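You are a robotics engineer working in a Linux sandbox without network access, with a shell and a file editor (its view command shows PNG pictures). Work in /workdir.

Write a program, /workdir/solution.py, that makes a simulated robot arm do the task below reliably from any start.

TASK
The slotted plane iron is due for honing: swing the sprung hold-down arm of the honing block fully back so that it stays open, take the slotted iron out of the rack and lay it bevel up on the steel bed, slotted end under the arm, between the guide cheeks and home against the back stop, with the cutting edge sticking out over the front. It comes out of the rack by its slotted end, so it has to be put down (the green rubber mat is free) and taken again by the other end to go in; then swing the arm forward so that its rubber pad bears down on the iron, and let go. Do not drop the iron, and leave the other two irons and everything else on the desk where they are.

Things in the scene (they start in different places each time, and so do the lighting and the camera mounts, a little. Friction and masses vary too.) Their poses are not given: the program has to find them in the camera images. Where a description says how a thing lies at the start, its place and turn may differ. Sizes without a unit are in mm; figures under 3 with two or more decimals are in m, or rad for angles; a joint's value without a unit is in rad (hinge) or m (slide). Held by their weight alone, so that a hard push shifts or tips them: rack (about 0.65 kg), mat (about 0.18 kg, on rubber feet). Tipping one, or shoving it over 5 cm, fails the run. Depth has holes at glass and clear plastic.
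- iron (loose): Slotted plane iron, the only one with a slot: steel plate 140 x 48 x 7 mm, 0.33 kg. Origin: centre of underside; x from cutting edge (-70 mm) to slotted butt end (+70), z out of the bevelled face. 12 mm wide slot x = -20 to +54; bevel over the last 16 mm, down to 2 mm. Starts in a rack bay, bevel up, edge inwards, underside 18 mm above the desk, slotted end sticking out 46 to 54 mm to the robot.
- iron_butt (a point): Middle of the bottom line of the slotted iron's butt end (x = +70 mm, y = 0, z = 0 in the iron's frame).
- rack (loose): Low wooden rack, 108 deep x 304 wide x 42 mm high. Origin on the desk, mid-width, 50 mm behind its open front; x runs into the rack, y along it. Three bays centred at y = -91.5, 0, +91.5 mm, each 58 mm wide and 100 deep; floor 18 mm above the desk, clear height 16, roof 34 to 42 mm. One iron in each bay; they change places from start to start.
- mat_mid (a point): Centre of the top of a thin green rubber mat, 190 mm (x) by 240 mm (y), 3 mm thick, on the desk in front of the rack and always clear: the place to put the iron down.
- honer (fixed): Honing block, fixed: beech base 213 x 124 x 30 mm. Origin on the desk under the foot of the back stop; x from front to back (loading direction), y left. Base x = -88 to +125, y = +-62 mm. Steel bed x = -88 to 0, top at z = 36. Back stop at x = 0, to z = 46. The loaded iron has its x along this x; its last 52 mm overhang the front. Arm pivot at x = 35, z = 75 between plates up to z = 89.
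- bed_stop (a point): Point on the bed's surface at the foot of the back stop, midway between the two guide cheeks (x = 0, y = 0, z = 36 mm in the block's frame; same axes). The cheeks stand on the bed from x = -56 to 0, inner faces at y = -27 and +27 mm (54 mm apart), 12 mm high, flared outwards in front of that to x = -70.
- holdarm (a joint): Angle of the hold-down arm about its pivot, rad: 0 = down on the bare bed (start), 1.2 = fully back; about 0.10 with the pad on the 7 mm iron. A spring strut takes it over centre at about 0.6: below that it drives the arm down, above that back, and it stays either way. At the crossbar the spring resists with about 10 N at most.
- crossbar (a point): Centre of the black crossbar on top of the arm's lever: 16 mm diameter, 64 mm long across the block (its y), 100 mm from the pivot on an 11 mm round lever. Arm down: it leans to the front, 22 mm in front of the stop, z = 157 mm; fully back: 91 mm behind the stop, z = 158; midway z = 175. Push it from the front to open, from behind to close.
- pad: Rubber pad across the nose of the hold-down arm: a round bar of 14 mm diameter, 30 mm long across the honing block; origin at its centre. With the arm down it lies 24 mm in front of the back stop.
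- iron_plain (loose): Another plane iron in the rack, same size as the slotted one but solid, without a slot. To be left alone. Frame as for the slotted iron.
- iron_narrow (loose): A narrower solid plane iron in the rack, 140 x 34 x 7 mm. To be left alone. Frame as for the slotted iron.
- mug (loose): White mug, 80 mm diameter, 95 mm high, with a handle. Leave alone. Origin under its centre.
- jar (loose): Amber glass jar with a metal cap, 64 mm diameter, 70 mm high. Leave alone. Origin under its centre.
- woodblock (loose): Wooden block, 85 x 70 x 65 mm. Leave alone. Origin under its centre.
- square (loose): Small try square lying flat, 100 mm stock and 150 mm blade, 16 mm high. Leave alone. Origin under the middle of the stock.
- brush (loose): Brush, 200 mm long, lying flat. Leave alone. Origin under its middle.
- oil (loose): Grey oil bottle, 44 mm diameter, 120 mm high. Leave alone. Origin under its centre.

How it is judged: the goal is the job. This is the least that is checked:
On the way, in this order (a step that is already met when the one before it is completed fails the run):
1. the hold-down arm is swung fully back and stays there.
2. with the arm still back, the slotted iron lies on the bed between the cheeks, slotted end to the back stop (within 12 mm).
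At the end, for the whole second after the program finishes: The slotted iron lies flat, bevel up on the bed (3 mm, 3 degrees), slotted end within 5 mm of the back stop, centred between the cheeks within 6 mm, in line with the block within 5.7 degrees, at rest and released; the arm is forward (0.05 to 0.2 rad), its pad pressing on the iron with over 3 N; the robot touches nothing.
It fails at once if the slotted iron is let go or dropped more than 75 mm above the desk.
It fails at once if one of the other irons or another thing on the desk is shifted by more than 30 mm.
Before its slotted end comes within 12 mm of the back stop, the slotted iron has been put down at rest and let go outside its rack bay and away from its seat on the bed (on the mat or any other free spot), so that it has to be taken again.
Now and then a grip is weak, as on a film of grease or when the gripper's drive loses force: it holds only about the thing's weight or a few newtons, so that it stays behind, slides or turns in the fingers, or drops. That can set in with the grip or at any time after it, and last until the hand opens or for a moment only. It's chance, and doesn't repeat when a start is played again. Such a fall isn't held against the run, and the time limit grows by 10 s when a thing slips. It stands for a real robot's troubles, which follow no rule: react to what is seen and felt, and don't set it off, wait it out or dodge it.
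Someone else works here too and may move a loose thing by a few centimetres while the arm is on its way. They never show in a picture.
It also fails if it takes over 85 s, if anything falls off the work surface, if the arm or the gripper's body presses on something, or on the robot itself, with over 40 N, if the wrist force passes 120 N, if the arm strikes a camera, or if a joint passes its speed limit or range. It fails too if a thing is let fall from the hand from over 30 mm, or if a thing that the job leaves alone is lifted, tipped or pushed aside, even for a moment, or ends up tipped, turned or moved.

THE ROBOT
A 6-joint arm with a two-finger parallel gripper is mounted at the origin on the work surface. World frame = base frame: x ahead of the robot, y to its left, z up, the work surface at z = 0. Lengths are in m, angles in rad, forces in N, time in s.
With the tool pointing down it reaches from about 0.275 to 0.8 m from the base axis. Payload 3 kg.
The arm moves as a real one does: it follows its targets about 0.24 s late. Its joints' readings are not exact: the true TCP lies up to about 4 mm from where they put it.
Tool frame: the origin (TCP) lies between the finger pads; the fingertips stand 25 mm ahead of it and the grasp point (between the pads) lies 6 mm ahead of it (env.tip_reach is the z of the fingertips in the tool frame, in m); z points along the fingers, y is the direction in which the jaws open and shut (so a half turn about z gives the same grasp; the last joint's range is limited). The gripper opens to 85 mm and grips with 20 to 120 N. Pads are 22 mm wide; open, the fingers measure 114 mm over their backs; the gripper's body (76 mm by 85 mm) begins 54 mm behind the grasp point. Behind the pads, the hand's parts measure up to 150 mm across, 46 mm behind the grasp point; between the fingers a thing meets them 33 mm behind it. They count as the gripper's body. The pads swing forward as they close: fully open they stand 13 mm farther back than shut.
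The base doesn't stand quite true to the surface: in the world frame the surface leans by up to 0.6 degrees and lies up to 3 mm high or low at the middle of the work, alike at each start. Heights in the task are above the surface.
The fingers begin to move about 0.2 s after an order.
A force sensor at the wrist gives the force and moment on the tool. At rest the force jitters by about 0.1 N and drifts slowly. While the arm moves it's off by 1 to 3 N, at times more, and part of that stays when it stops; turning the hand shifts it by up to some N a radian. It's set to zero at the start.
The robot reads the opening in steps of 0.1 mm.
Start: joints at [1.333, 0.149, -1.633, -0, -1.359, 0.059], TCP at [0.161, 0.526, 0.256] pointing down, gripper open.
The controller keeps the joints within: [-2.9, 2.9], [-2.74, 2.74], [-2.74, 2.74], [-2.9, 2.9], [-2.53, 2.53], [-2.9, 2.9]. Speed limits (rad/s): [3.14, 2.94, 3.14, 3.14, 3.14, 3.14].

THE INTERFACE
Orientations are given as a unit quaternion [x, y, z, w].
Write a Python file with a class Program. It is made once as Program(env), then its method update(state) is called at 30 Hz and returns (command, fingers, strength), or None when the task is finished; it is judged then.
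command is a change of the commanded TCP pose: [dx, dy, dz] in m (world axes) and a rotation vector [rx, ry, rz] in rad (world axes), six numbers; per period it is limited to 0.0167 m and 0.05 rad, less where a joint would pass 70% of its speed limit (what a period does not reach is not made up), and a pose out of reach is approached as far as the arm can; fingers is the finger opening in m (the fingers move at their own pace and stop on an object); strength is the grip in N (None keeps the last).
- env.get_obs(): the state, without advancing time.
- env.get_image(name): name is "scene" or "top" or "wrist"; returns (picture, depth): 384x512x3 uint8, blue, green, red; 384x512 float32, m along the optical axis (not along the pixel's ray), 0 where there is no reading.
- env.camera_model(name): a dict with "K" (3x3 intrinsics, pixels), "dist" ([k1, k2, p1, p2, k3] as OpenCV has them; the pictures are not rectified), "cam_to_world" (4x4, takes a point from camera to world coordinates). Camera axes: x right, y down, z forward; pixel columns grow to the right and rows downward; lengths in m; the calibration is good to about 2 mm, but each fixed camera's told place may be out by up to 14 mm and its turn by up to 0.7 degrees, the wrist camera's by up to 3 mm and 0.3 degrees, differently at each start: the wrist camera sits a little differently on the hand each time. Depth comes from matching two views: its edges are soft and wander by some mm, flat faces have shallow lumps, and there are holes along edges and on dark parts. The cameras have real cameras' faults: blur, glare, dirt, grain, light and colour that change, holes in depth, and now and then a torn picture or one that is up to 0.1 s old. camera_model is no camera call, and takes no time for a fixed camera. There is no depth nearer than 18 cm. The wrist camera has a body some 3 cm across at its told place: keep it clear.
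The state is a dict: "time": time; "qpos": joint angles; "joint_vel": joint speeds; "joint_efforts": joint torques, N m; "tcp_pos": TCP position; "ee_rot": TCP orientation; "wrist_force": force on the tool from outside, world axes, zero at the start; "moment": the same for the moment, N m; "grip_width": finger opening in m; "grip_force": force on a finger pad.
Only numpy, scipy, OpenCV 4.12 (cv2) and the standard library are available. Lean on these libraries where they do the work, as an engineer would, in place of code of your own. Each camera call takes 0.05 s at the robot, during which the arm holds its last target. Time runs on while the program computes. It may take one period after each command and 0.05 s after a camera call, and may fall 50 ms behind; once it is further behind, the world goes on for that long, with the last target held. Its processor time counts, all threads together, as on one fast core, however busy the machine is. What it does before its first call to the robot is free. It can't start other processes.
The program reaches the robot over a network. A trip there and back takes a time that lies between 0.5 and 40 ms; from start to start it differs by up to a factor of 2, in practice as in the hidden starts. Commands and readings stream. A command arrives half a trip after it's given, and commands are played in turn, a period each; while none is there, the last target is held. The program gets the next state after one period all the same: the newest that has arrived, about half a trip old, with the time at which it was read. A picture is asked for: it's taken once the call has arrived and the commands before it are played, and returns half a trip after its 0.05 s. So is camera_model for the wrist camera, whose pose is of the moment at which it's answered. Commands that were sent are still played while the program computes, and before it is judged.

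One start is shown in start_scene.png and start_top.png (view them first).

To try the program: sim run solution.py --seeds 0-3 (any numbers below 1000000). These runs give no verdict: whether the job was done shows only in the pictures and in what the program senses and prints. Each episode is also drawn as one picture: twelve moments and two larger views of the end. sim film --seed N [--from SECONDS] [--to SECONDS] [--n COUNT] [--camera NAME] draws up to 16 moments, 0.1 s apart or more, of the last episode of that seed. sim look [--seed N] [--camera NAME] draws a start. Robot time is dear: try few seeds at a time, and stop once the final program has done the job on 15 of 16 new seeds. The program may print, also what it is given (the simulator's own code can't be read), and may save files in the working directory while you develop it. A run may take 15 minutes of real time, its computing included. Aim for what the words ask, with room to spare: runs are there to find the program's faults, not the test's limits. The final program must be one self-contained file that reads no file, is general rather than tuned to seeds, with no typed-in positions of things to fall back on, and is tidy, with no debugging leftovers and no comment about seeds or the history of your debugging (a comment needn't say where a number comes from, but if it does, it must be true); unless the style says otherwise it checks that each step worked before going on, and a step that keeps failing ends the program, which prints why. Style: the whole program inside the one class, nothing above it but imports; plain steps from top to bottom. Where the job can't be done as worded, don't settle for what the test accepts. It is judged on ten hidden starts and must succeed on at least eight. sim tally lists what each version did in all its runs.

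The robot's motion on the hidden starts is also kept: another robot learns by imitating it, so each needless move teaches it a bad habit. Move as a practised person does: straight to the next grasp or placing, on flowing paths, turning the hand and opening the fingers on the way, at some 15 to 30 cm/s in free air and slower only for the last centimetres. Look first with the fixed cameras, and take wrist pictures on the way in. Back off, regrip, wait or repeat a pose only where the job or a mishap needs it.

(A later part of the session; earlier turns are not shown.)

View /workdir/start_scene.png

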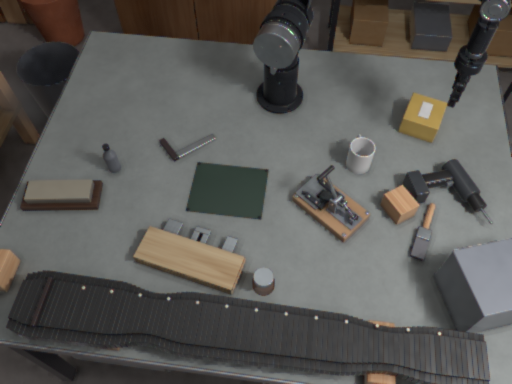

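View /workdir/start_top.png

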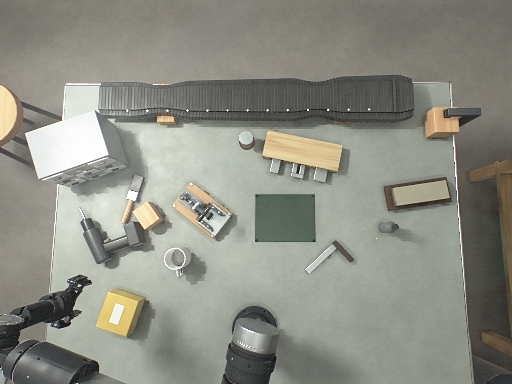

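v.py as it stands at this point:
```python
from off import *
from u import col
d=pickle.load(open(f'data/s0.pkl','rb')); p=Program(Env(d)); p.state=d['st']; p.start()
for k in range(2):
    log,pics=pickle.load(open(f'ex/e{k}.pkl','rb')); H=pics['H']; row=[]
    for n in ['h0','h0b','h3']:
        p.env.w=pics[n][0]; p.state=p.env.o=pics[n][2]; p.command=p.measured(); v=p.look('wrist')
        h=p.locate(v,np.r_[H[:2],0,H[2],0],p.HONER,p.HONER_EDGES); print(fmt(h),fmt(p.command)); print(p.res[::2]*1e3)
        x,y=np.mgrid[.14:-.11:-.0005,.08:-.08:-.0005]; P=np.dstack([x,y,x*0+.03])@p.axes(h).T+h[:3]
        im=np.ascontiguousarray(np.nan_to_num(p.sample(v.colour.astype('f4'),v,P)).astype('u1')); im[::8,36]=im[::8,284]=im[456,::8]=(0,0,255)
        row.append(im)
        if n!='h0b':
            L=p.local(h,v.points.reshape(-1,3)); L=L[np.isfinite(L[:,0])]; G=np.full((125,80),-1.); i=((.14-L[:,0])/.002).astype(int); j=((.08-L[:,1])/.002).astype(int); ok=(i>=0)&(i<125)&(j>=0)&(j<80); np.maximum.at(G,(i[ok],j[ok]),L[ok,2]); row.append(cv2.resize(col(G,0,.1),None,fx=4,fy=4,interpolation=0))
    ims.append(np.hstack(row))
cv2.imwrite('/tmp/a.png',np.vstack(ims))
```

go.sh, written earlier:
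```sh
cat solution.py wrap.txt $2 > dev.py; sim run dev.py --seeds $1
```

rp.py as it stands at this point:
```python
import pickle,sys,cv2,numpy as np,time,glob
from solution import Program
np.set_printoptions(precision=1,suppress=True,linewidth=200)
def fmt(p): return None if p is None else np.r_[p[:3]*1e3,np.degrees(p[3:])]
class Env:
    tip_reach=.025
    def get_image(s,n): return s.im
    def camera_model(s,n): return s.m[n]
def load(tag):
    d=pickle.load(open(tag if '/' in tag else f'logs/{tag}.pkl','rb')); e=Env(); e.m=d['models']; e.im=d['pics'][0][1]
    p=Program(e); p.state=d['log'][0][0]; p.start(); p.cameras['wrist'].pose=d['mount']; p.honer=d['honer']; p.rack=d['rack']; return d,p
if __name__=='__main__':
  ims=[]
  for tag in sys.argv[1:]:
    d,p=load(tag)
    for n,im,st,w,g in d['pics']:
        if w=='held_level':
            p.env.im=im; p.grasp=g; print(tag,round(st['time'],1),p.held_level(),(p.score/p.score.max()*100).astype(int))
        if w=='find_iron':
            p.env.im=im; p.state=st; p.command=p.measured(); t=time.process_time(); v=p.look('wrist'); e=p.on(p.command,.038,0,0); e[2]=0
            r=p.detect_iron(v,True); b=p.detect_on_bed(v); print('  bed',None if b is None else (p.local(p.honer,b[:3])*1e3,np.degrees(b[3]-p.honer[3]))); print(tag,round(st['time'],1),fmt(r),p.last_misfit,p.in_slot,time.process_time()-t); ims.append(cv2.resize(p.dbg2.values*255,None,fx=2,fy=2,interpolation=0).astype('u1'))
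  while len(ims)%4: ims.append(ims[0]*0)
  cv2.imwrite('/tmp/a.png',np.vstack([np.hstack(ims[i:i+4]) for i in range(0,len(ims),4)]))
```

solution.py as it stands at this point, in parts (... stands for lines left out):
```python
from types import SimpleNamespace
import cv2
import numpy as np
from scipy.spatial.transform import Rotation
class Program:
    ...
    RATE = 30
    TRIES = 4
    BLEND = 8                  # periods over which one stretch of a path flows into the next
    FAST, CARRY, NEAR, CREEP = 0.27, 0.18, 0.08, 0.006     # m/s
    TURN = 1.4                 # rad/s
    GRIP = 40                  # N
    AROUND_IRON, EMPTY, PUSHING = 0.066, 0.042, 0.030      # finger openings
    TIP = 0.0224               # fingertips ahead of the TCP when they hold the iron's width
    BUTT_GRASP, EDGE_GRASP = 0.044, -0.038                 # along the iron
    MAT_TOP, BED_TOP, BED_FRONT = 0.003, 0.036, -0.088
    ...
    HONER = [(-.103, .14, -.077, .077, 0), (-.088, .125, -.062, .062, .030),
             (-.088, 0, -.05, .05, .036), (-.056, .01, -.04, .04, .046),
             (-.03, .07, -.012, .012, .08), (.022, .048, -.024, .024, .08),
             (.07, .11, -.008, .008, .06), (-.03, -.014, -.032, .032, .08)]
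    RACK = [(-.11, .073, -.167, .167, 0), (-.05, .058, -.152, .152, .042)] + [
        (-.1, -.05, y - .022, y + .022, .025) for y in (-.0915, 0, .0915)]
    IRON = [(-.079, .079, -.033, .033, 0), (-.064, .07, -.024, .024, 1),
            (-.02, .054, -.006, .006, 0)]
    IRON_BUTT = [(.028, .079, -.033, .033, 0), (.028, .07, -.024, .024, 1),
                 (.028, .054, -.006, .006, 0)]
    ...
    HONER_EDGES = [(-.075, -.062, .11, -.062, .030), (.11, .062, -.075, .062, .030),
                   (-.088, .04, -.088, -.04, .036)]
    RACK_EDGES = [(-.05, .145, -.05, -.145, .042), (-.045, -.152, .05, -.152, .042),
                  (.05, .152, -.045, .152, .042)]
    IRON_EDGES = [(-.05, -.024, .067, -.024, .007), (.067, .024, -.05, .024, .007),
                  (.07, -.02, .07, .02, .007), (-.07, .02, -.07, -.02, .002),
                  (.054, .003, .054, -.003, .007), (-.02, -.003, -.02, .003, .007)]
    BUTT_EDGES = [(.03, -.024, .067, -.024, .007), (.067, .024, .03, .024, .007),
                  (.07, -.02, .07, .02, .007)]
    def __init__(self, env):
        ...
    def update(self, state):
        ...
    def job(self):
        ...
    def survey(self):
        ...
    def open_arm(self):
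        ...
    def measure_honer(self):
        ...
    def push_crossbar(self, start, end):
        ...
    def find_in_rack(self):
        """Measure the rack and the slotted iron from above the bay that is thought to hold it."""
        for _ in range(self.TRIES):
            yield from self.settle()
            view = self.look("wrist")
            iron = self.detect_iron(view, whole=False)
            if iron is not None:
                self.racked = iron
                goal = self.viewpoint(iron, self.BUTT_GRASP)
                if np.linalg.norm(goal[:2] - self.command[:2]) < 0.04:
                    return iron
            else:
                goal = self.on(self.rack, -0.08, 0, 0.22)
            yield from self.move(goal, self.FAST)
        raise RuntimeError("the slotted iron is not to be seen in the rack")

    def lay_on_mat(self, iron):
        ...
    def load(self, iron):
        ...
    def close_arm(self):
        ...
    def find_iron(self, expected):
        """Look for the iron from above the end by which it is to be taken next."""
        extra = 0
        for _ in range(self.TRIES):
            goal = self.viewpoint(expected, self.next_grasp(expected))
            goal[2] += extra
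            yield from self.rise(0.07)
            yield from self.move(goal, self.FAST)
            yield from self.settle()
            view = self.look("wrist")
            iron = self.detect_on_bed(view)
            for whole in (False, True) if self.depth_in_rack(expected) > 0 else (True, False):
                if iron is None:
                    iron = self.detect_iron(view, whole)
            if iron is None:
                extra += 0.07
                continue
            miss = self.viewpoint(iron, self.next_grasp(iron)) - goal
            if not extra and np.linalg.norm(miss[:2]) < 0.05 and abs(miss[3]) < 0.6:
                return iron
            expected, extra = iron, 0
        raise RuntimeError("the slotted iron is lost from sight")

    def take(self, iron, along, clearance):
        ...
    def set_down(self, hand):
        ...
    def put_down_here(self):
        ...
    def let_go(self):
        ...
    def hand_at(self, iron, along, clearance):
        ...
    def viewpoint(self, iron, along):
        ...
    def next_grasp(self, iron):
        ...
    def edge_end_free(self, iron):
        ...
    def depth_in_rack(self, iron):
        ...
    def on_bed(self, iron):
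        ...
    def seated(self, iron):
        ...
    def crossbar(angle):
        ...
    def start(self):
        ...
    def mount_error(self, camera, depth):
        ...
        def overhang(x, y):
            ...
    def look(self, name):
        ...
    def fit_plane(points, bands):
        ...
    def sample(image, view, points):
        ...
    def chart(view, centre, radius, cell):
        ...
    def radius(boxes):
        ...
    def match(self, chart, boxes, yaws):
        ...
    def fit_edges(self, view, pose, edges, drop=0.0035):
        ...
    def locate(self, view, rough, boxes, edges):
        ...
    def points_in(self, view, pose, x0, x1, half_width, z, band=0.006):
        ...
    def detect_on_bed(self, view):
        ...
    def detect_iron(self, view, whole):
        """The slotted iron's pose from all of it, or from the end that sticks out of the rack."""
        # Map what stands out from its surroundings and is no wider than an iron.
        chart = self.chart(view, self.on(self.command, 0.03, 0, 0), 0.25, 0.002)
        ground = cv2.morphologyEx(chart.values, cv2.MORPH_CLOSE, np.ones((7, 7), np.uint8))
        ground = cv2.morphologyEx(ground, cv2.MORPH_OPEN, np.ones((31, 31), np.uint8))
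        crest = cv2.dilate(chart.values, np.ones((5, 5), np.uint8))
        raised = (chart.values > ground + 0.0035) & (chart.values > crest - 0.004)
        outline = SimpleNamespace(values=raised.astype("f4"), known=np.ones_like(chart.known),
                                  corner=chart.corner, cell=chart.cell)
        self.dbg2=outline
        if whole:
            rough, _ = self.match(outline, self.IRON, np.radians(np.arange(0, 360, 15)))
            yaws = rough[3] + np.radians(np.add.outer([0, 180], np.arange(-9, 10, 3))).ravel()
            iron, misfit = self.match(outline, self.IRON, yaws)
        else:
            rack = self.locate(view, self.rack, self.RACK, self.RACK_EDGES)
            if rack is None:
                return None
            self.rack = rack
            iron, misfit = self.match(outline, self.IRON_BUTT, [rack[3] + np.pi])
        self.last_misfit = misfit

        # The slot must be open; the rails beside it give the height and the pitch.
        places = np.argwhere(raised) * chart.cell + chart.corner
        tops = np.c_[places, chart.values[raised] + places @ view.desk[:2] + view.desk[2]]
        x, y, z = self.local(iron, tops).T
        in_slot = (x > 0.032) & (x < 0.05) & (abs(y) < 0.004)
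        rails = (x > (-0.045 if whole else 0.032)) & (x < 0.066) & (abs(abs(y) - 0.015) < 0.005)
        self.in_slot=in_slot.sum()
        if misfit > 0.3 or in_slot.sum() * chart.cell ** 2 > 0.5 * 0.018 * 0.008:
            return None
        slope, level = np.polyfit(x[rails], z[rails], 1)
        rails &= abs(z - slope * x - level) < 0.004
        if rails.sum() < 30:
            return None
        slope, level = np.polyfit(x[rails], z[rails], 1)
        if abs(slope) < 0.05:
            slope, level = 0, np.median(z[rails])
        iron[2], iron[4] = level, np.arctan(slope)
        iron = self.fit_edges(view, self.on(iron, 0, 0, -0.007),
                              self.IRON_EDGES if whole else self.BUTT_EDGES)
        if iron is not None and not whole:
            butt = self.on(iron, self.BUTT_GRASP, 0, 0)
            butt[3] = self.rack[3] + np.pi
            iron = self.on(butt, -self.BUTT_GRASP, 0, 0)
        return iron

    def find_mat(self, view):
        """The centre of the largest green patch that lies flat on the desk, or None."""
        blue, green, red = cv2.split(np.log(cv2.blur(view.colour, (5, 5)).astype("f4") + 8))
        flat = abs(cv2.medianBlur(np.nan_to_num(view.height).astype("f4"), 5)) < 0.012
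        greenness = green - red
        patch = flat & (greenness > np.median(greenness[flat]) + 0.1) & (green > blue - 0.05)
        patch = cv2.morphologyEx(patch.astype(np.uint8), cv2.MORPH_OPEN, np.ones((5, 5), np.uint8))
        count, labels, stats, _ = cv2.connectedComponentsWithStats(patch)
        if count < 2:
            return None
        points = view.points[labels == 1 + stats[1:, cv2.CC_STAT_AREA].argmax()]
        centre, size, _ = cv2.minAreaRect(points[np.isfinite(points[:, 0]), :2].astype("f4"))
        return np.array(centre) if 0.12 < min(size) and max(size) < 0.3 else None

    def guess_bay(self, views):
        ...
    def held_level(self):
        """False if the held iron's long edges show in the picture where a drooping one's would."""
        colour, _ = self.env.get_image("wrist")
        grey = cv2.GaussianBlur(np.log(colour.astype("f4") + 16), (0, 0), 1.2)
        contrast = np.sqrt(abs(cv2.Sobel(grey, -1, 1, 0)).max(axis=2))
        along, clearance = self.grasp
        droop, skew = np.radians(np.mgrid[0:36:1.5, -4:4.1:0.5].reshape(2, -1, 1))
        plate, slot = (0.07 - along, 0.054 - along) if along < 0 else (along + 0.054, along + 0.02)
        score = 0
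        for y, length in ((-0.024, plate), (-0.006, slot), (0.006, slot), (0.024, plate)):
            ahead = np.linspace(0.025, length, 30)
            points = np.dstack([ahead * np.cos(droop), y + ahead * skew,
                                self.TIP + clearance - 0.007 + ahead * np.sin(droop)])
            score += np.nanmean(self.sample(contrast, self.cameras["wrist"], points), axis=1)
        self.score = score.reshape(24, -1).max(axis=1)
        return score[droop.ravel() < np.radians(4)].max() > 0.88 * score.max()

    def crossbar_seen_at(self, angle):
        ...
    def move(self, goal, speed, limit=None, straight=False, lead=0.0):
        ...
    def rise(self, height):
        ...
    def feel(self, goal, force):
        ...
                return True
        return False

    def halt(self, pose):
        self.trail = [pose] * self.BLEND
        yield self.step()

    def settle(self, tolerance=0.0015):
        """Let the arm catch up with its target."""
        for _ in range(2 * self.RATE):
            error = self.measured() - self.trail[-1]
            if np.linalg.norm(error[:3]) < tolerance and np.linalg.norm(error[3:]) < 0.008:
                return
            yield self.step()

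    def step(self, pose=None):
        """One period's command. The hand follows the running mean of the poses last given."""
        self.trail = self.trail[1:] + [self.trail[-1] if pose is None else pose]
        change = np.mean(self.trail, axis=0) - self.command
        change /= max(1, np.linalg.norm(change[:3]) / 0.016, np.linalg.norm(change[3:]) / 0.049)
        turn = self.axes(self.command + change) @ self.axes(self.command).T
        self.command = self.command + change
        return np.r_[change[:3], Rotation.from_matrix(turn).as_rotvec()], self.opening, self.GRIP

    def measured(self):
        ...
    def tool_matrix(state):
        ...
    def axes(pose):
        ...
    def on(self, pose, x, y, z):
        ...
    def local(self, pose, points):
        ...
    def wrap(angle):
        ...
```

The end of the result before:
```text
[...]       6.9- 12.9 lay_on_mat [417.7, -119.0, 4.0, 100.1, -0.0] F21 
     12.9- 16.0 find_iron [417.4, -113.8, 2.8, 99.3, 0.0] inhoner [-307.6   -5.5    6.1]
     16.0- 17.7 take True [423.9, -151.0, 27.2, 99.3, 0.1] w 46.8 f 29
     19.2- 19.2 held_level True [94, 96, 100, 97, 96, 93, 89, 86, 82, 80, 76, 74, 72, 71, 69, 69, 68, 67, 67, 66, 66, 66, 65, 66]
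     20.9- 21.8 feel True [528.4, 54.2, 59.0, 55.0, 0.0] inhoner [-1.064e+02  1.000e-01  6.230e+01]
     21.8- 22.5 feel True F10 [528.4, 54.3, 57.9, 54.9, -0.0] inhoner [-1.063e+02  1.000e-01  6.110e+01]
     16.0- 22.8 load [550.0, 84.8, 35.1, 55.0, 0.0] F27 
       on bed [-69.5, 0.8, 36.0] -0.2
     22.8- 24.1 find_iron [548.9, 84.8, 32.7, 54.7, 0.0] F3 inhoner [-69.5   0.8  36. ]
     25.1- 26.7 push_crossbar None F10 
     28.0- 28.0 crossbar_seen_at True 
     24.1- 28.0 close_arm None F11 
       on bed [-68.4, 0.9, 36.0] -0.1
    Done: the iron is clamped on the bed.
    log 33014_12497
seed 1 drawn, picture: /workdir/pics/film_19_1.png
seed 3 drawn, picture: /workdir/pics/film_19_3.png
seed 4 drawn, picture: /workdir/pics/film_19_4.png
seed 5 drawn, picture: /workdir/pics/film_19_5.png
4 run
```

```bash
cd /workdir; python3 - <<'E'
s=open('solution.py').read()
def rep(a,b,new):
    global s
    i=s.index(a); j=s.index(b,i); s=s[:i]+new+s[j:]
rep("        # Map what stands out","        crest = ",'''        # Map the flat tops that stand out from the ground: the desk before the rack, elsewhere
        # whatever is wider than an iron.
        chart = self.chart(view, self.on(self.command, 0.03, 0, 0), 0.25, 0.002)
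        ground = 0.002
        if whole:
            ground = cv2.morphologyEx(chart.values, cv2.MORPH_CLOSE, np.ones((5, 5), np.uint8))
            ground = cv2.morphologyEx(ground, cv2.MORPH_OPEN,
                                      cv2.getStructuringElement(cv2.MORPH_ELLIPSE, (33, 33)))
''')
s=s.replace("np.radians(4)].max() > 0.88","np.radians(5)].max() > 0.93")
open('solution.py','w').write(s)
E
cat > inj.sh <<'E'
# seed, nth take, delay, duration, opening
cat > inj.txt <<X

_u = Program.update
def upd(s, st):
    r = _u(s, st)
    tk = [e for e in s.ev if e[0] == 'take']
    if r is not None and len(tk) == $2 and s.holding and $3 <= st['time'] - tk[-1][2] < $3 + $4:
        return r[0], $5, r[2]
    return r
Program.update = upd
X
echo "=== inject $@"; sh go.sh $1 inj.txt | grep -v -E 'push_cross|crossbar_seen|measure_honer|printed|drawn|^1 run'
E
sh inj.sh 1 1 0.8 0.2 0.050; sh inj.sh 3 1 1.25 9 0.0479; sh inj.sh 2 2 0.8 0.15 0.0485;  sh inj.sh 4 2 2.55 0.3 0.051
```

```text
=== inject 1 1 0.8 0.2 0.050
seed 1: ran (36.83 s, 0.05 s of it while the program computed)
  peaks (forces smoothed over 0.04 s; joint_speed as a share of its limit): {'wrist_N': 24.7, 'joint_speed': 0.46}
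      6.2-  7.3 find_in_rack [674.4, -106.0, 16.7, 149.0, 0.0] rack [653.5, -200.5, -0.0, -31.0, 0.0]
      7.3-  8.8 take True [636.9, -83.1, 38.6, -31.0, 0.1] w 46.5 f 44
    The iron slipped or met something; it will be taken afresh.
     10.3- 10.7 put_down_here [584.5, -51.1, 28.2, 148.9, -0.0] F3 
      7.3- 10.7 lay_on_mat [584.5, -51.1, 28.2, 148.9, -0.0] F8 
       no iron {} (True,) 0.3157896399497986
       no iron {} (False,) 0.3157896399497986
       no iron {} (True,) 0.314347505569458
       no iron {} (False,) 0.314347505569458
     10.7- 15.2 find_iron [632.2, -77.4, 10.3, 149.2, -9.4] inhoner [-150.4 -136.6   12.9]
     15.2- 16.8 take True [592.0, -53.0, 27.3, -30.8, 9.5] w 46.4 f 40
     18.2- 18.2 held_level True [95, 98, 100, 96, 93, 88, 83, 78, 74, 71, 68, 65, 63, 61, 58, 57, 56, 54, 54, 53, 52, 51, 51, 51]
     19.6- 20.1 feel True F9 [416.3, -75.0, 27.4, -87.0, 0.1] inhoner [-270.4   42.9   30. ]
     15.2- 20.4 lay_on_mat [418.3, -119.2, 4.5, 93.0, -0.0] F18 
     20.4- 23.5 find_iron [417.3, -114.0, 3.1, 91.1, 0.0] F5 inhoner [-302.    20.     5.7]
     23.5- 25.1 take True [418.5, -151.8, 27.6, 91.1, 0.1] w 46.4 f 40
     26.6- 26.6 held_level True [93, 99, 100, 99, 94, 89, 85, 80, 76, 73, 71, 70, 68, 67, 66, 66, 65, 64, 64, 64, 64, 64, 65, 64]
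     28.3- 29.3 feel True [544.4, 36.7, 59.5, 55.5, 0.0] inhoner [-105.8    0.4   62.1]
     29.3- 30.0 feel True F9 [544.6, 36.6, 58.3, 55.6, -0.0] inhoner [-1.058e+02  1.000e-01  6.090e+01]
     23.5- 30.2 load [565.8, 67.4, 35.5, 55.6, 0.0] F25 
       on bed [-68.0, 1.2, 36.0] -0.1
     30.2- 31.5 find_iron [565.1, 68.4, 33.3, 55.5, 0.0] F7 inhoner [-68.    1.2  36. ]
     31.5- 35.4 close_arm None F10 
       on bed [-67.8, 1.0, 36.0] -0.2
    Done: the iron is clamped on the bed.
    log 31607_12599
=== inject 3 1 1.25 9 0.0479
seed 3: ran (34.06 s, 0.06 s of it while the program computed)
  peaks (forces smoothed over 0.04 s; joint_speed as a share of its limit): {'wrist_N': 28.67, 'joint_speed': 0.46}
      6.2-  7.0 find_in_rack [608.5, -142.2, 18.2, 175.9, 0.0] rack [630.4, -234.7, -1.6, -4.1, 0.0]
      7.0-  8.5 take True [564.9, -138.8, 40.1, -4.1, 0.1] w 46.4 f 45
     10.2- 10.2 held_level False [66, 69, 71, 73, 75, 78, 81, 85, 90, 95, 98, 98, 100, 98, 96, 93, 89, 87, 84, 81, 80, 78, 77, 76]
    The iron slipped or met something; it will be taken afresh.
     11.0- 11.3 feel True F8 [424.3, -116.2, 27.6, -23.8, 0.1] inhoner [-340.4 -120.9   30.4]
     10.2- 11.6 put_down_here [464.5, -134.0, 7.3, 156.2, -0.0] F9 
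      7.0- 11.6 lay_on_mat [464.5, -134.0, 7.3, 156.2, -0.0] F8 
     11.6- 12.8 find_iron [464.4, -134.2, 3.2, 155.8, 0.0] inhoner [-324.8 -161.9    6. ]
     12.8- 14.4 take True [424.6, -115.9, 27.8, -24.2, 0.1] w 46.4 f 40
     14.9- 14.9 held_level True [95, 98, 100, 97, 93, 89, 84, 81, 77, 76, 74, 73, 72, 72, 72, 71, 71, 70, 70, 70, 70, 70, 69, 67]
     16.2- 16.5 feel True F6 [417.7, -77.8, 27.7, -82.8, 0.0] inhoner [-318.   -89.    30.5]
     12.8- 16.8 lay_on_mat [423.0, -121.7, 4.9, 97.3, -0.0] F29 
     16.8- 20.0 find_iron [423.1, -115.9, 3.8, 97.4, 0.0] inhoner [-341.1 -119.9    6.6]
     20.0- 21.6 take True [428.3, -153.5, 28.4, 97.4, 0.0] w 46.3 f 40
     23.6- 23.6 held_level True [91, 95, 100, 97, 95, 87, 81, 79, 78, 77, 74, 71, 70, 68, 67, 65, 64, 62, 62, 61, 60, 59, 58, 58]
     25.3- 26.2 feel True F3 [505.0, 135.1, 59.4, 44.9, 0.0] inhoner [-105.9    0.3   62.2]
     26.2- 27.0 feel True F9 [505.1, 135.2, 58.8, 44.9, -0.0] inhoner [-105.8    0.2   61.6]
     20.0- 27.3 load [531.7, 161.4, 36.0, 44.9, 0.0] F27 
       on bed [-68.4, 1.0, 36.0] -0.3
     27.3- 28.6 find_iron [531.0, 162.1, 33.2, 44.6, 0.0] F3 inhoner [-68.4   1.   36. ]
     28.6- 32.5 close_arm None F9 
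       on bed [-68.3, 1.5, 36.0] -0.0
    Done: the iron is clamped on the bed.
    log 34666_12733
=== inject 2 2 0.8 0.15 0.0485
seed 2: ran (43.86 s, 0.06 s of it while the program computed)
  peaks (forces smoothed over 0.04 s; joint_speed as a share of its limit): {'wrist_N': 28.51, 'joint_speed': 0.46}
      6.0-  6.8 find_in_rack [580.7, -136.9, 16.5, 172.2, 0.0] rack [611.7, -141.7, -1.6, -7.8, 0.0]
      6.8-  8.3 take True [537.4, -130.8, 38.4, -7.8, 0.1] w 46.8 f 31
     10.0- 10.0 held_level True [100, 98, 94, 87, 81, 75, 71, 69, 68, 66, 65, 65, 65, 65, 64, 64, 63, 63, 62, 62, 61, 60, 59, 59]
     11.7- 12.5 feel True F7 [422.1, -77.8, 24.4, -92.7, 0.1] inhoner [-231.2 -251.3   29. ]
      6.8- 12.8 lay_on_mat [419.9, -122.0, 4.1, 87.3, -0.0] F13 
     12.8- 16.0 find_iron [420.6, -116.2, 2.2, 86.0, 0.0] inhoner [-252.1 -283.6    6.8]
     16.0- 17.6 take True [418.2, -153.7, 26.6, 86.0, 0.1] w 46.8 f 30
    The iron slipped or met something; it will be taken afresh.
     18.9- 19.3 put_down_here [380.1, 19.4, 32.2, 58.5, 0.0] 
     16.0- 19.3 load [380.1, 19.4, 32.2, 58.5, 0.0] F29 
     19.3- 24.0 find_iron [389.8, -30.7, 1.2, 64.9, 0.0] inhoner [-234.9 -194.4    5.8]
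     24.0- 27.2 take True F8 [372.1, -58.6, 25.5, 63.8, 0.1] w 46.9 f 30
     29.0- 29.0 held_level True [96, 100, 99, 96, 91, 84, 78, 75, 72, 71, 70, 69, 68, 66, 64, 64, 63, 62, 62, 63, 63, 63, 63, 63]
     32.4- 33.8 feel True F5 [402.8, 208.3, 57.7, 29.5, 0.2] inhoner [-101.7    4.5   62.2]
     33.8- 34.4 feel True F5 [402.8, 208.3, 56.2, 29.5, -0.1] inhoner [-101.7    4.5   60.8]
     24.0- 34.6 load [437.3, 223.6, 33.4, 30.7, 0.0] F32 
       on bed [-69.6, 3.0, 36.0] -2.1
     34.6- 37.2 find_iron [431.2, 223.4, 31.4, 28.6, 0.0] inhoner [-69.6   3.   36. ]
     37.2- 42.4 close_arm None F11 
       on bed [-69.4, 3.1, 36.0] -2.2
    Done: the iron is clamped on the bed.
    log 33457_12740
=== inject 4 2 2.55 0.3 0.051
seed 4: ran (33.93 s, 0.05 s of it while the program computed)
  peaks (forces smoothed over 0.04 s; joint_speed as a share of its limit): {'wrist_N': 27.08, 'joint_speed': 0.47}
      6.1-  6.8 find_in_rack [659.1, -186.4, 17.6, 172.0, 0.0] rack [689.8, -188.2, -1.4, -8.0, 0.0]
      6.8-  8.3 take True [615.8, -180.1, 39.5, -8.0, 0.1] w 46.5 f 45
     10.0- 10.0 held_level False [76, 79, 82, 86, 91, 95, 99, 100, 97, 94, 90, 87, 83, 79, 76, 74, 71, 70, 68, 67, 65, 64, 62, 62]
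    The iron slipped or met something; it will be taken afresh.
     10.9- 11.2 feel True F6 [465.6, -140.1, 28.0, -27.4, 0.1] inhoner [-205.2 -231.1   31. ]
     10.0- 11.5 put_down_here [504.0, -160.3, 7.6, 152.6, -0.0] F23 
      6.8- 11.5 lay_on_mat [504.0, -160.3, 7.6, 152.6, -0.0] F19 
     11.5- 12.7 find_iron [504.7, -160.0, 2.6, 152.4, 0.0] inhoner [-190.  -272.2    5.7]
     12.7- 14.3 take True [466.0, -139.7, 27.2, -27.7, 0.1] w 46.5 f 40
     14.8- 14.8 held_level True [95, 97, 100, 98, 95, 91, 88, 85, 82, 80, 79, 78, 77, 76, 76, 75, 75, 75, 75, 74, 73, 71, 68, 65]
     16.2- 16.6 feel True F12 [418.4, -76.1, 26.8, -85.5, 0.1] inhoner [-196.4 -152.    29.9]
     12.7- 16.9 lay_on_mat [421.5, -120.2, 4.0, 94.5, -0.0] F24 
     16.9- 20.1 find_iron [421.7, -115.8, 3.0, 94.7, 0.0] F6 inhoner [-220.9 -183.4    6. ]
     20.1- 21.7 take True [425.3, -153.4, 27.5, 94.6, 0.1] w 46.4 f 40
     23.7- 23.7 held_level True [94, 97, 100, 98, 93, 88, 84, 82, 79, 77, 75, 72, 70, 68, 66, 64, 63, 62, 61, 60, 58, 57, 57, 56]
     25.4- 26.5 feel True F4 [381.9, 97.4, 59.0, 42.8, 0.0] inhoner [-1.053e+02  1.000e-01  6.210e+01]
     26.5- 27.1 feel True F9 [381.9, 97.5, 58.1, 42.8, -0.0] inhoner [-105.3    0.2   61.2]
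     20.1- 27.4 load [409.5, 122.8, 35.4, 42.8, 0.0] F26 
       on bed [-68.9, 1.2, 36.0] 0.2
     27.4- 28.6 find_iron [407.9, 123.0, 33.0, 43.0, 0.0] F8 inhoner [-68.9   1.2  36. ]
     28.6- 32.5 close_arm None F10 
       on bed [-68.4, 1.1, 36.0] -0.5
    Done: the iron is clamped on the bed.
    log 31877_12599
```

```bash
cd /workdir; mkdir -p keep; cp logs/31607_12599.pkl keep/lean_rack.pkl; python3 - <<'E'
s=open('solution.py').read()
def rep(a,b,new):
    global s
    i=s.index(a); j=s.index(b,i); s=s[:i]+new+s[j:]
rep("    def settle(","    def step(",'''    def settle(self, tolerance=0.0015):
        """Let the arm catch up with its target. If it comes to rest elsewhere, the controller has
        cut a command short, and the difference is sent again."""
        for period in range(1, 2 * self.RATE):
            error = self.measured() - self.trail[-1]
            if np.linalg.norm(error[:3]) < tolerance and np.linalg.norm(error[3:]) < 0.008:
                return
            if period == self.RATE:
                self.command = self.measured()
            yield self.step()

''')
s=s.replace("        change /= max(1, np.linalg.norm(change[:3]) / 0.016, np.linalg.norm(change[3:]) / 0.049)\n","""        shift, swing = np.linalg.norm(change[:3]), np.linalg.norm(change[3:])
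        change /= max(1, shift / 0.014, swing / 0.049, (swing + shift / 0.4) / 0.065)
""")
open('solution.py','w').write(s)
s=open('rp.py').read()
s=s.replace("print(tag,round(st['time'],1),fmt(r),p.last_misfit,p.in_slot,time.process_time()-t);","print(tag,round(st['time'],1),fmt(r),p.last_misfit,p.in_slot,time.process_time()-t); ims.append(cv2.resize(im[0],(500,500))[...,1]);")
s=s.replace("  while len(ims)%4","            p.dbg=None; r=p.detect_iron(v,False); print('      butt',fmt(r),p.last_misfit,p.in_slot,p.dbg[2])\n  while len(ims)%4")
open('rp.py','w').write(s)
E
OMP_NUM_THREADS=1 python3 rp.py keep/lean_rack.pkl
```

View /tmp/a.png

```text
  bed None
keep/lean_rack.pkl 11.8 None 0.3186734914779663 0 0.04593826000000001
      butt None 0.3186734914779663 0 0.24965886771678925
  bed None
keep/lean_rack.pkl 12.7 None 0.31939437985420227 0 0.045717620000000014
      butt None 0.31939437985420227 0 0.22085998952388763
  bed None
keep/lean_rack.pkl 13.7 [630.2 -77.7   9.9 148.   -9.9] 0.2631579041481018 0 0.04592506999999996
      butt [630.9 -77.3   9.4 149.2  -9.1] 0.1150234043598175 0 0.18883728981018066
  bed None
keep/lean_rack.pkl 15.2 None 0.31985560059547424 35 0.04424925800000007
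      butt [632.3 -77.5  10.2 149.2  -9.4] 0.07962550967931747 0 0.16328158974647522
keep/lean_rack.pkl 18.2 True [ 95  98 100  96  93  88  83  78  74  71  68  65  63  61  58  57  56  54  54  53  52  51  51  51]
  bed None
keep/lean_rack.pkl 23.5 [ 417.3 -114.     3.1   91.1    0. ] 0.09661147743463516 0 0.04535279000000003
      butt None 0.09661147743463516 0 0.19694851338863373
keep/lean_rack.pkl 26.6 True [ 93  99 100  99  94  89  85  80  76  73  71  70  68  67  66  66  65  64  64  64  64  64  65  64]
  bed (array([-68. ,   1.2,  36. ]), np.float64(-0.13085133704703533))
keep/lean_rack.pkl 31.5 None 0.3677002489566803 0 0.046398882000000086
      butt None 0.3952943980693817 36 0.11553576588630676
```

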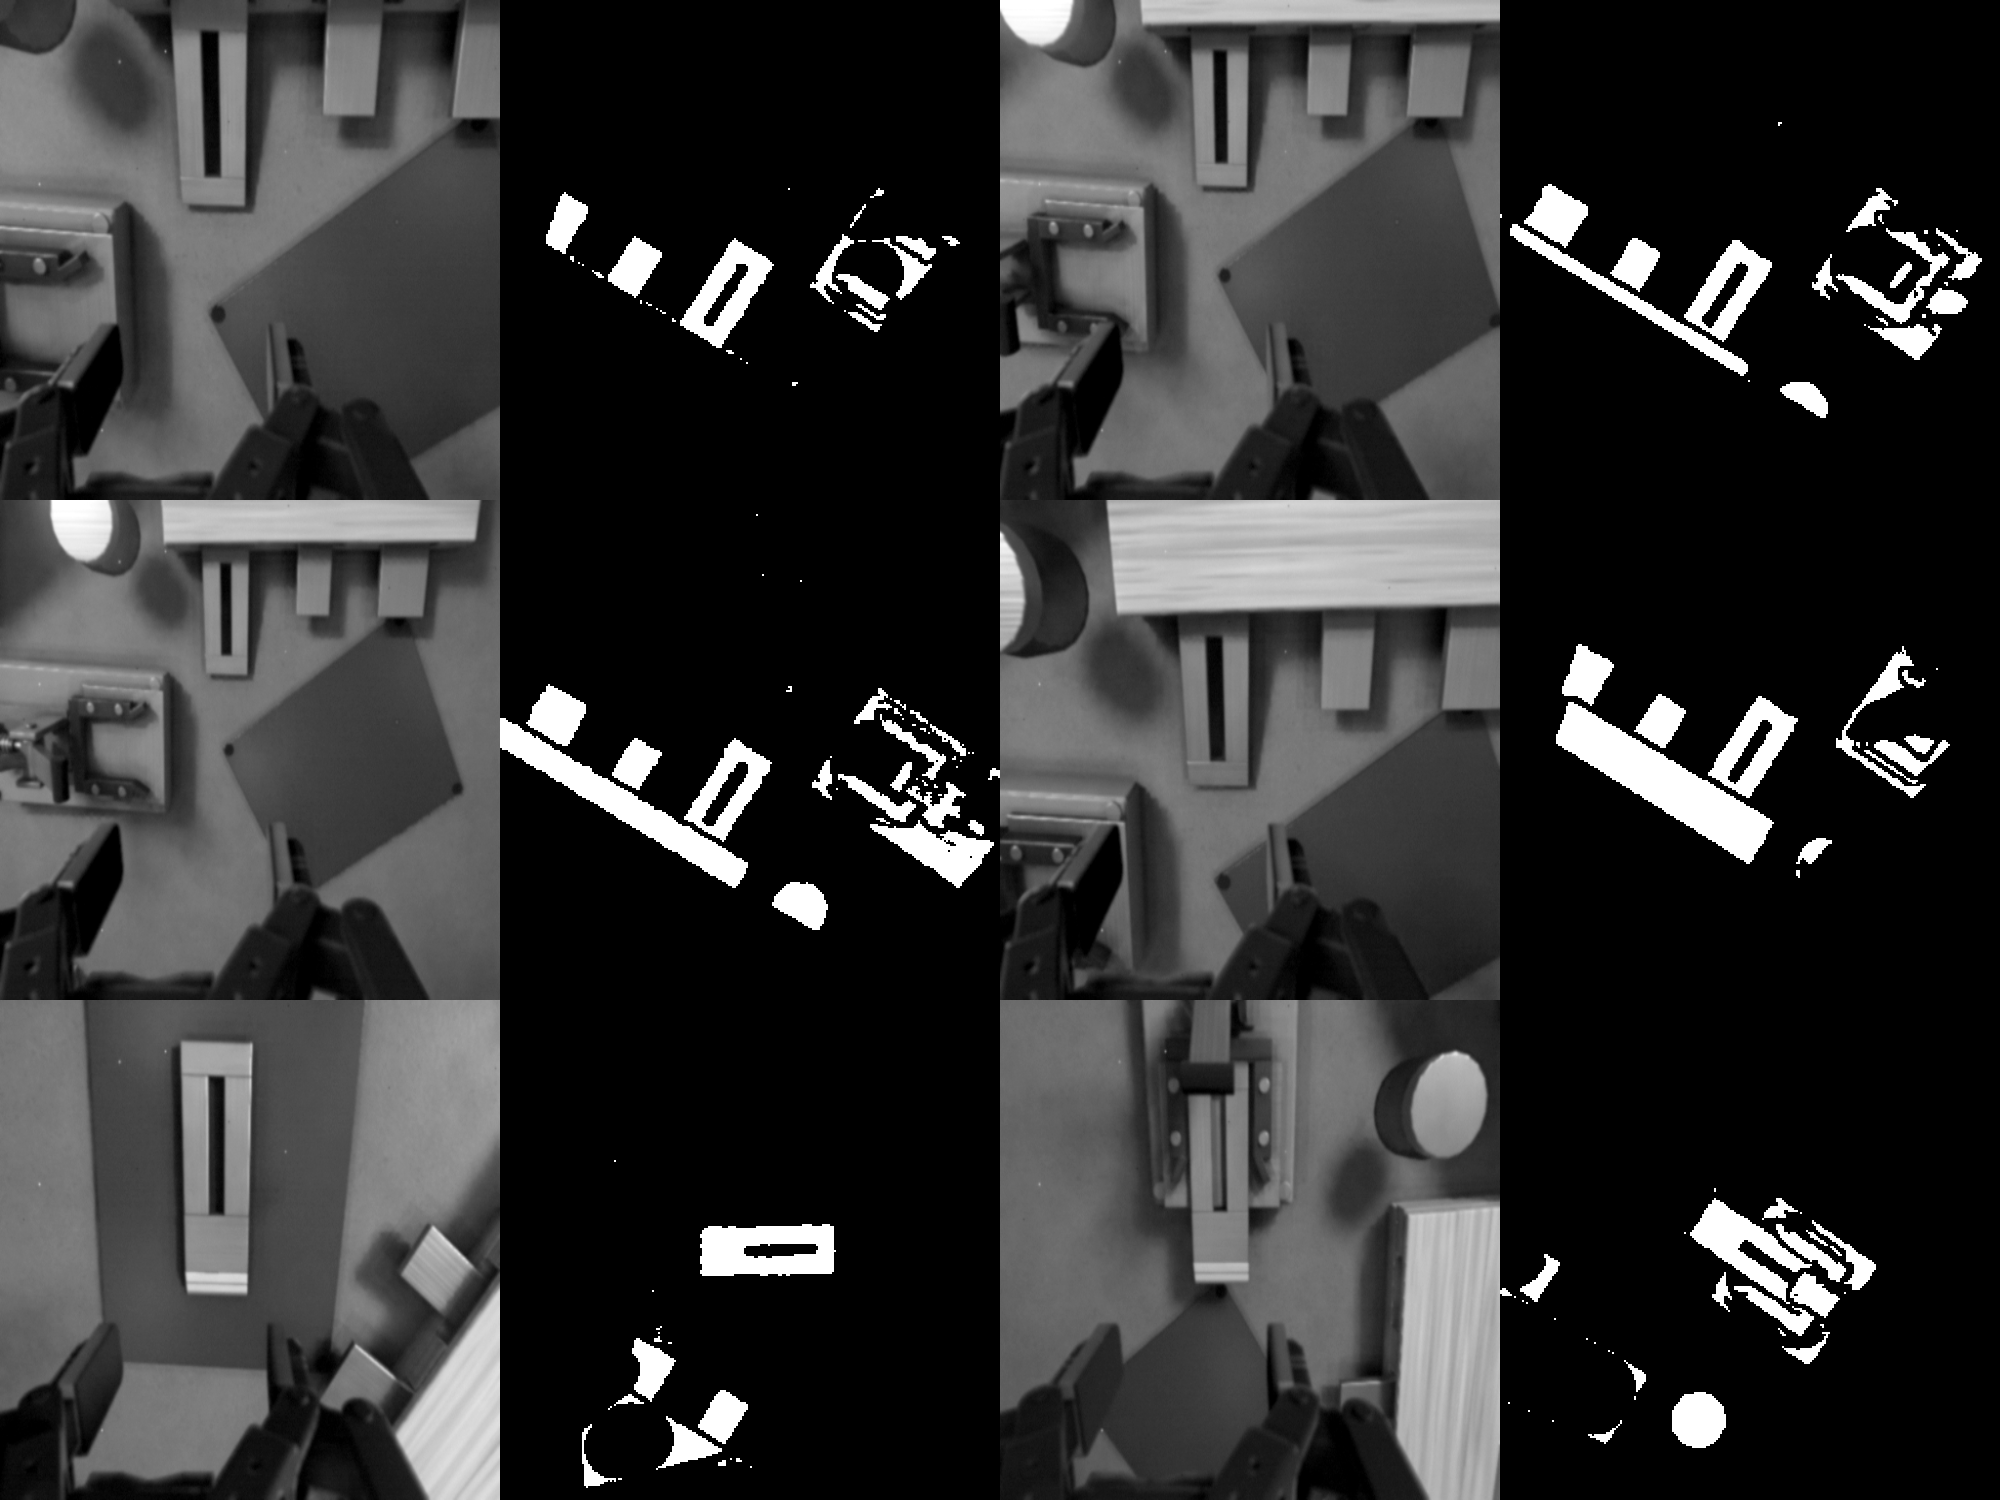

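```bash
cd /workdir; python3 - <<'E'
s=open('solution.py').read()
def rep(a,b,new):
    global s
    i=s.index(a); j=s.index(b,i); s=s[:i]+new+s[j:]
rep("            rack = self.locate(view, self.rack","        self.last_misfit","            iron, misfit = self.match(outline, self.IRON_BUTT, [self.rack[3] + np.pi])\n")
s=s.replace('''            iron = self.detect_iron(view, whole=False)
            if iron is not None:
                self.racked = iron
''','''            rack = self.locate(view, self.rack, self.RACK, self.RACK_EDGES)
            iron = None
            if rack is not None:
                self.rack = rack
                iron = self.detect_iron(view, whole=False)
            if iron is not None:
''')
s=s.replace("for whole in (False, True) if self.depth_in_rack(expected) > 0 else (True, False):","for whole in (False, True):")
rep("        if iron is not None and not whole:","    def find_mat",'''        if iron is None or whole:
            return iron
        butt = self.on(iron, self.BUTT_GRASP, 0, 0)
        butt[3] = self.rack[3] + np.pi              # the rack's long front gives the better yaw
        iron = self.on(butt, -self.BUTT_GRASP, 0, 0)
        return iron if self.depth_in_rack(iron) > 0.01 else None

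''')
open('solution.py','w').write(s)
s=open('wrap.txt').read()
s=s.replace("    else: print('   no iron'","    elif s.where != 'find_iron' or a[1]: print('   no iron'")
open('wrap.txt','w').write(s)
E
mkdir -p sv; cat solution.py > svy.py; cat >> svy.py <<'E'
import pickle
B=Program
class Program(B):
    def job(s):
        s.start(); s.survey(); v=s.look('top'); c=s.chart(v,(.5,0),.55,.005)
        pickle.dump(dict(h=s.honer,r=s.rack,m=s.mat,b=s.racked,hol=s.hollow,mis=s.mis,pts=v.points,H=v.height,im=v.colour,mount=s.cameras['wrist'].pose[:3,3]),open('sv/%d.pkl'%(v.pose[0,3]*1e7),'wb'))
        return; yield
E
sim run svy.py --seeds 100-139 | grep -v -E 'peaks|: ran'
cat > v.py <<'E'
import pickle,glob,numpy as np,cv2
from solution import Program
p=Program(None); np.set_printoptions(precision=0,suppress=True,linewidth=200); ims=[]
for f in glob.glob('sv/*.pkl'):
    d=pickle.load(open(f,'rb')); h,r=d['h'],d['r']; ok=np.isfinite(d['H']); H=cv2.medianBlur(np.nan_to_num(d['H']).astype('f4'),3)[ok]; P=d['pts'][ok]
    L=p.local(h,P); k=(H>.045)&(H<.13)&(L[:,0]>-.25)&(L[:,0]<-.11); ch=abs(L[k,1]).min() if k.any() else 1
    b=d['b']; L=p.local(b,P); k=(H>.02)&(H<.13)&(L[:,0]>.09)&(L[:,0]<.22); cr=abs(L[k,1]).min() if k.any() else 1
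    hs=np.sort(d['hol'])
    print(np.r_[h[:2]*1e3,np.degrees(h[3])],np.r_[r[:2]*1e3,np.degrees(r[3])],d['m']*1e3,'hol',hs[-2:]*10,'mis',np.array(d['mis'])*100,'entry r %.0f close r %.0f clr entry %.0f pull %.0f'%(np.hypot(*p.on(h,-.208,0,0)[:2])*1e3,np.hypot(*p.on(h,.13,0,0)[:2])*1e3,ch*1e3,cr*1e3),d['mount']*1e3-[76.1,23.6,-118.1])
    ims.append(d['im'][115:295,130:370])
while len(ims)%8: ims.append(ims[0]*0)
cv2.imwrite('/tmp/a.png',np.vstack([np.hstack(ims[i:i+8]) for i in range(0,len(ims),8)]))
E
python3 v.py
```

View /tmp/a.png

```text
  printed:
    Stopped: the honing block, the rack or the mat is not in sight
  printed:
    Stopped: the honing block, the rack or the mat is not in sight
  printed:
    Stopped: the honing block, the rack or the mat is not in sight
  printed:
    Stopped: the honing block, the rack or the mat is not in sight
  printed:
    Stopped: the honing block, the rack or the mat is not in sight
  printed:
    Stopped: the honing block, the rack or the mat is not in sight
40 run
[565. 145.  45.] [ 655. -200.  -35.] [ 437. -116.] hol [ 0. 23.] mis [6. 6.] entry r 418 close r 698 clr entry 270 pull 139 [-2. -0. -1.]
[455. 210.  30.] [ 650. -255.  -25.] [ 421. -140.] hol [ 0. 31.] mis [6. 5.] entry r 295 close r 631 clr entry 63 pull 219 [3. 0. 0.]
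[630. 205.  40.] [ 665. -255.  -25.] [ 413. -130.] hol [ 0. 17.] mis [7. 6.] entry r 476 close r 785 clr entry 234 pull 300 [-0. -2.  0.]
[580. 150.  55.] [ 660. -265.  -35.] [ 426. -100.] hol [-0. 14.] mis [6. 6.] entry r 461 close r 703 clr entry 258 pull 211 [ 2. -1. -0.]
[440. 155.  40.] [ 655. -270.   -5.] [ 425. -129.] hol [ 0. 27.] mis [6. 5.] entry r 281 close r 590 clr entry 105 pull 202 [ 3.  1. -2.]
[580. 305.  35.] [ 620. -265.  -40.] [ 424. -105.] hol [-0. 21.] mis [7. 6.] entry r 450 close r 784 clr entry 145 pull 184 [ 4. -1.  1.]
[455. 130.  45.] [ 675. -235.   10.] [ 425. -137.] hol [ 0. 13.] mis [6. 6.] entry r 308 close r 590 clr entry 366 pull 263 [ 2. -0. -0.]
[620. 255.  45.] [ 610. -335.  -40.] [ 449. -138.] hol [ 2. 21.] mis [7. 7.] entry r 485 close r 792 clr entry 232 pull 247 [ 3.  0. -2.]
[510. 255.  35.] [ 675. -215.  -25.] [ 440. -113.] hol [-0. 21.] mis [7. 5.] entry r 366 close r 699 clr entry 99 pull 281 [ 0.  1. -3.]
[490. 240.  30.] [ 600. -170.   -5.] [ 415. -117.] hol [ 0. 24.] mis [7. 6.] entry r 338 close r 675 clr entry 90 pull 209 [2. 1. 1.]
[660.  85.  30.] [ 640. -300.  -30.] [ 428. -125.] hol [-0. 21.] mis [7. 7.] entry r 480 close r 787 clr entry 228 pull 239 [ 2.  1. -1.]
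[535. 125.  35.] [ 635. -270.  -40.] [ 430. -136.] hol [ 0. 31.] mis [7. 5.] entry r 365 close r 672 clr entry 225 pull 343 [ 1.  2. -1.]
[465. 205.  35.] [ 605. -230.  -30.] [ 418. -125.] hol [ 0. 14.] mis [8. 5.] entry r 307 close r 636 clr entry 156 pull 229 [-0.  1. -2.]
[450. 285.  40.] [ 530. -330.  -55.] [ 413. -114.] hol [ 0. 19.] mis [7. 7.] entry r 328 close r 662 clr entry 6 pull 283 [-1. -1. -1.]
[620. 140.  40.] [ 665. -170.  -10.] [ 427. -131.] hol [ 0. 33.] mis [6. 7.] entry r 461 close r 754 clr entry 195 pull 201 [ 1. -0.  1.]
[585. 285.  40.] [ 660. -240.  -30.] [ 420. -141.] hol [ 4. 15.] mis [8. 5.] entry r 452 close r 777 clr entry 122 pull 254 [ 0. -3. -1.]
[475. 190.  45.] [ 635. -115.  -15.] [ 426. -125.] hol [ 0. 27.] mis [6. 5.] entry r 331 close r 633 clr entry 158 pull 244 [ 2. -0.  1.]
[610. 105.  35.] [ 615. -235.  -25.] [ 411. -127.] hol [ 0. 22.] mis [8. 6.] entry r 440 close r 739 clr entry 215 pull 114 [ 2. -0. -3.]
[520. 200.  50.] [ 625. -160.  -10.] [ 436. -131.] hol [ 0. 14.] mis [6. 6.] entry r 388 close r 674 clr entry 150 pull 278 [2. 1. 0.]
[470. 250.  50.] [ 630. -230.   10.] [ 422. -135.] hol [ 0. 22.] mis [7. 6.] entry r 348 close r 655 clr entry 110 pull 331 [ 1. -0. -2.]
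[495. 250.  30.] [ 625. -255.  -30.] [ 430. -106.] hol [ 0. 16.] mis [7. 5.] entry r 347 close r 684 clr entry 108 pull 708 [ 1. -1. -0.]
[515. 235.  40.] [ 665. -240.  -40.] [ 437. -106.] hol [-0. 25.] mis [7. 7.] entry r 370 close r 692 clr entry 120 pull 110 [ 0.  2. -2.]
[590. 165.  30.] [ 595. -265.  -20.] [ 419. -134.] hol [ 1. 16.] mis [7. 5.] entry r 414 close r 739 clr entry 207 pull 209 [-1.  2. -1.]
[660. 250.  40.] [ 640. -250.  -10.] [ 442. -103.] hol [ 0. 21.] mis [7. 5.] entry r 514 close r 830 clr entry 237 pull 298 [ 0. -2.  0.]
[425. 210.  30.] [ 670. -240.   -5.] [ 426. -118.] hol [ 0. 24.] mis [6. 6.] entry r 267 close r 604 clr entry 80 pull 232 [-1. -1. -1.]
[640. 180.  50.] [ 600. -305.  -35.] [ 412. -137.] hol [1. 3.] mis [8. 6.] entry r 507 close r 776 clr entry 300 pull 236 [ 2.  0. -3.]
[435. 130.  40.] [ 635. -315.  -50.] [ 426. -114.] hol [ 0. 19.] mis [6. 6.] entry r 276 close r 576 clr entry 443 pull 327 [ 3. -2. -1.]
[585. 255.  55.] [ 635. -185.   -5.] [ 430. -124.] hol [ 0. 13.] mis [6. 5.] entry r 473 close r 752 clr entry 174 pull 260 [-1.  3. -0.]
[595. 235.  40.] [ 655. -225.   -5.] [ 434. -129.] hol [ 0. 29.] mis [6. 7.] entry r 447 close r 764 clr entry 213 pull 212 [ 1. -1.  1.]
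[505. 215.  45.] [ 660. -130.    5.] [ 400. -123.] hol [ 0. 20.] mis [6. 6.] entry r 364 close r 671 clr entry 143 pull 280 [3. 0. 1.]
[615. 205.  55.] [ 600. -290.  -20.] [ 419. -130.] hol [ 0. 15.] mis [7. 6.] entry r 497 close r 757 clr entry 263 pull 87 [ 2.  1. -3.]
[610.  95.  55.] [ 620. -320.  -50.] [ 419. -121.] hol [-0. 17.] mis [6. 5.] entry r 496 close r 714 clr entry 228 pull 261 [ 2.  1. -2.]
[605. 175.  40.] [ 600. -255.   -5.] [ 418. -110.] hol [ 0. 23.] mis [7. 7.] entry r 448 close r 751 clr entry 228 pull 103 [-0.  0. -4.]
[480. 165.  45.] [ 640. -335.  -20.] [ 437. -116.] hol [ 0. 21.] mis [7. 5.] entry r 333 close r 627 clr entry 392 pull 66 [-1.  0.  0.]
```

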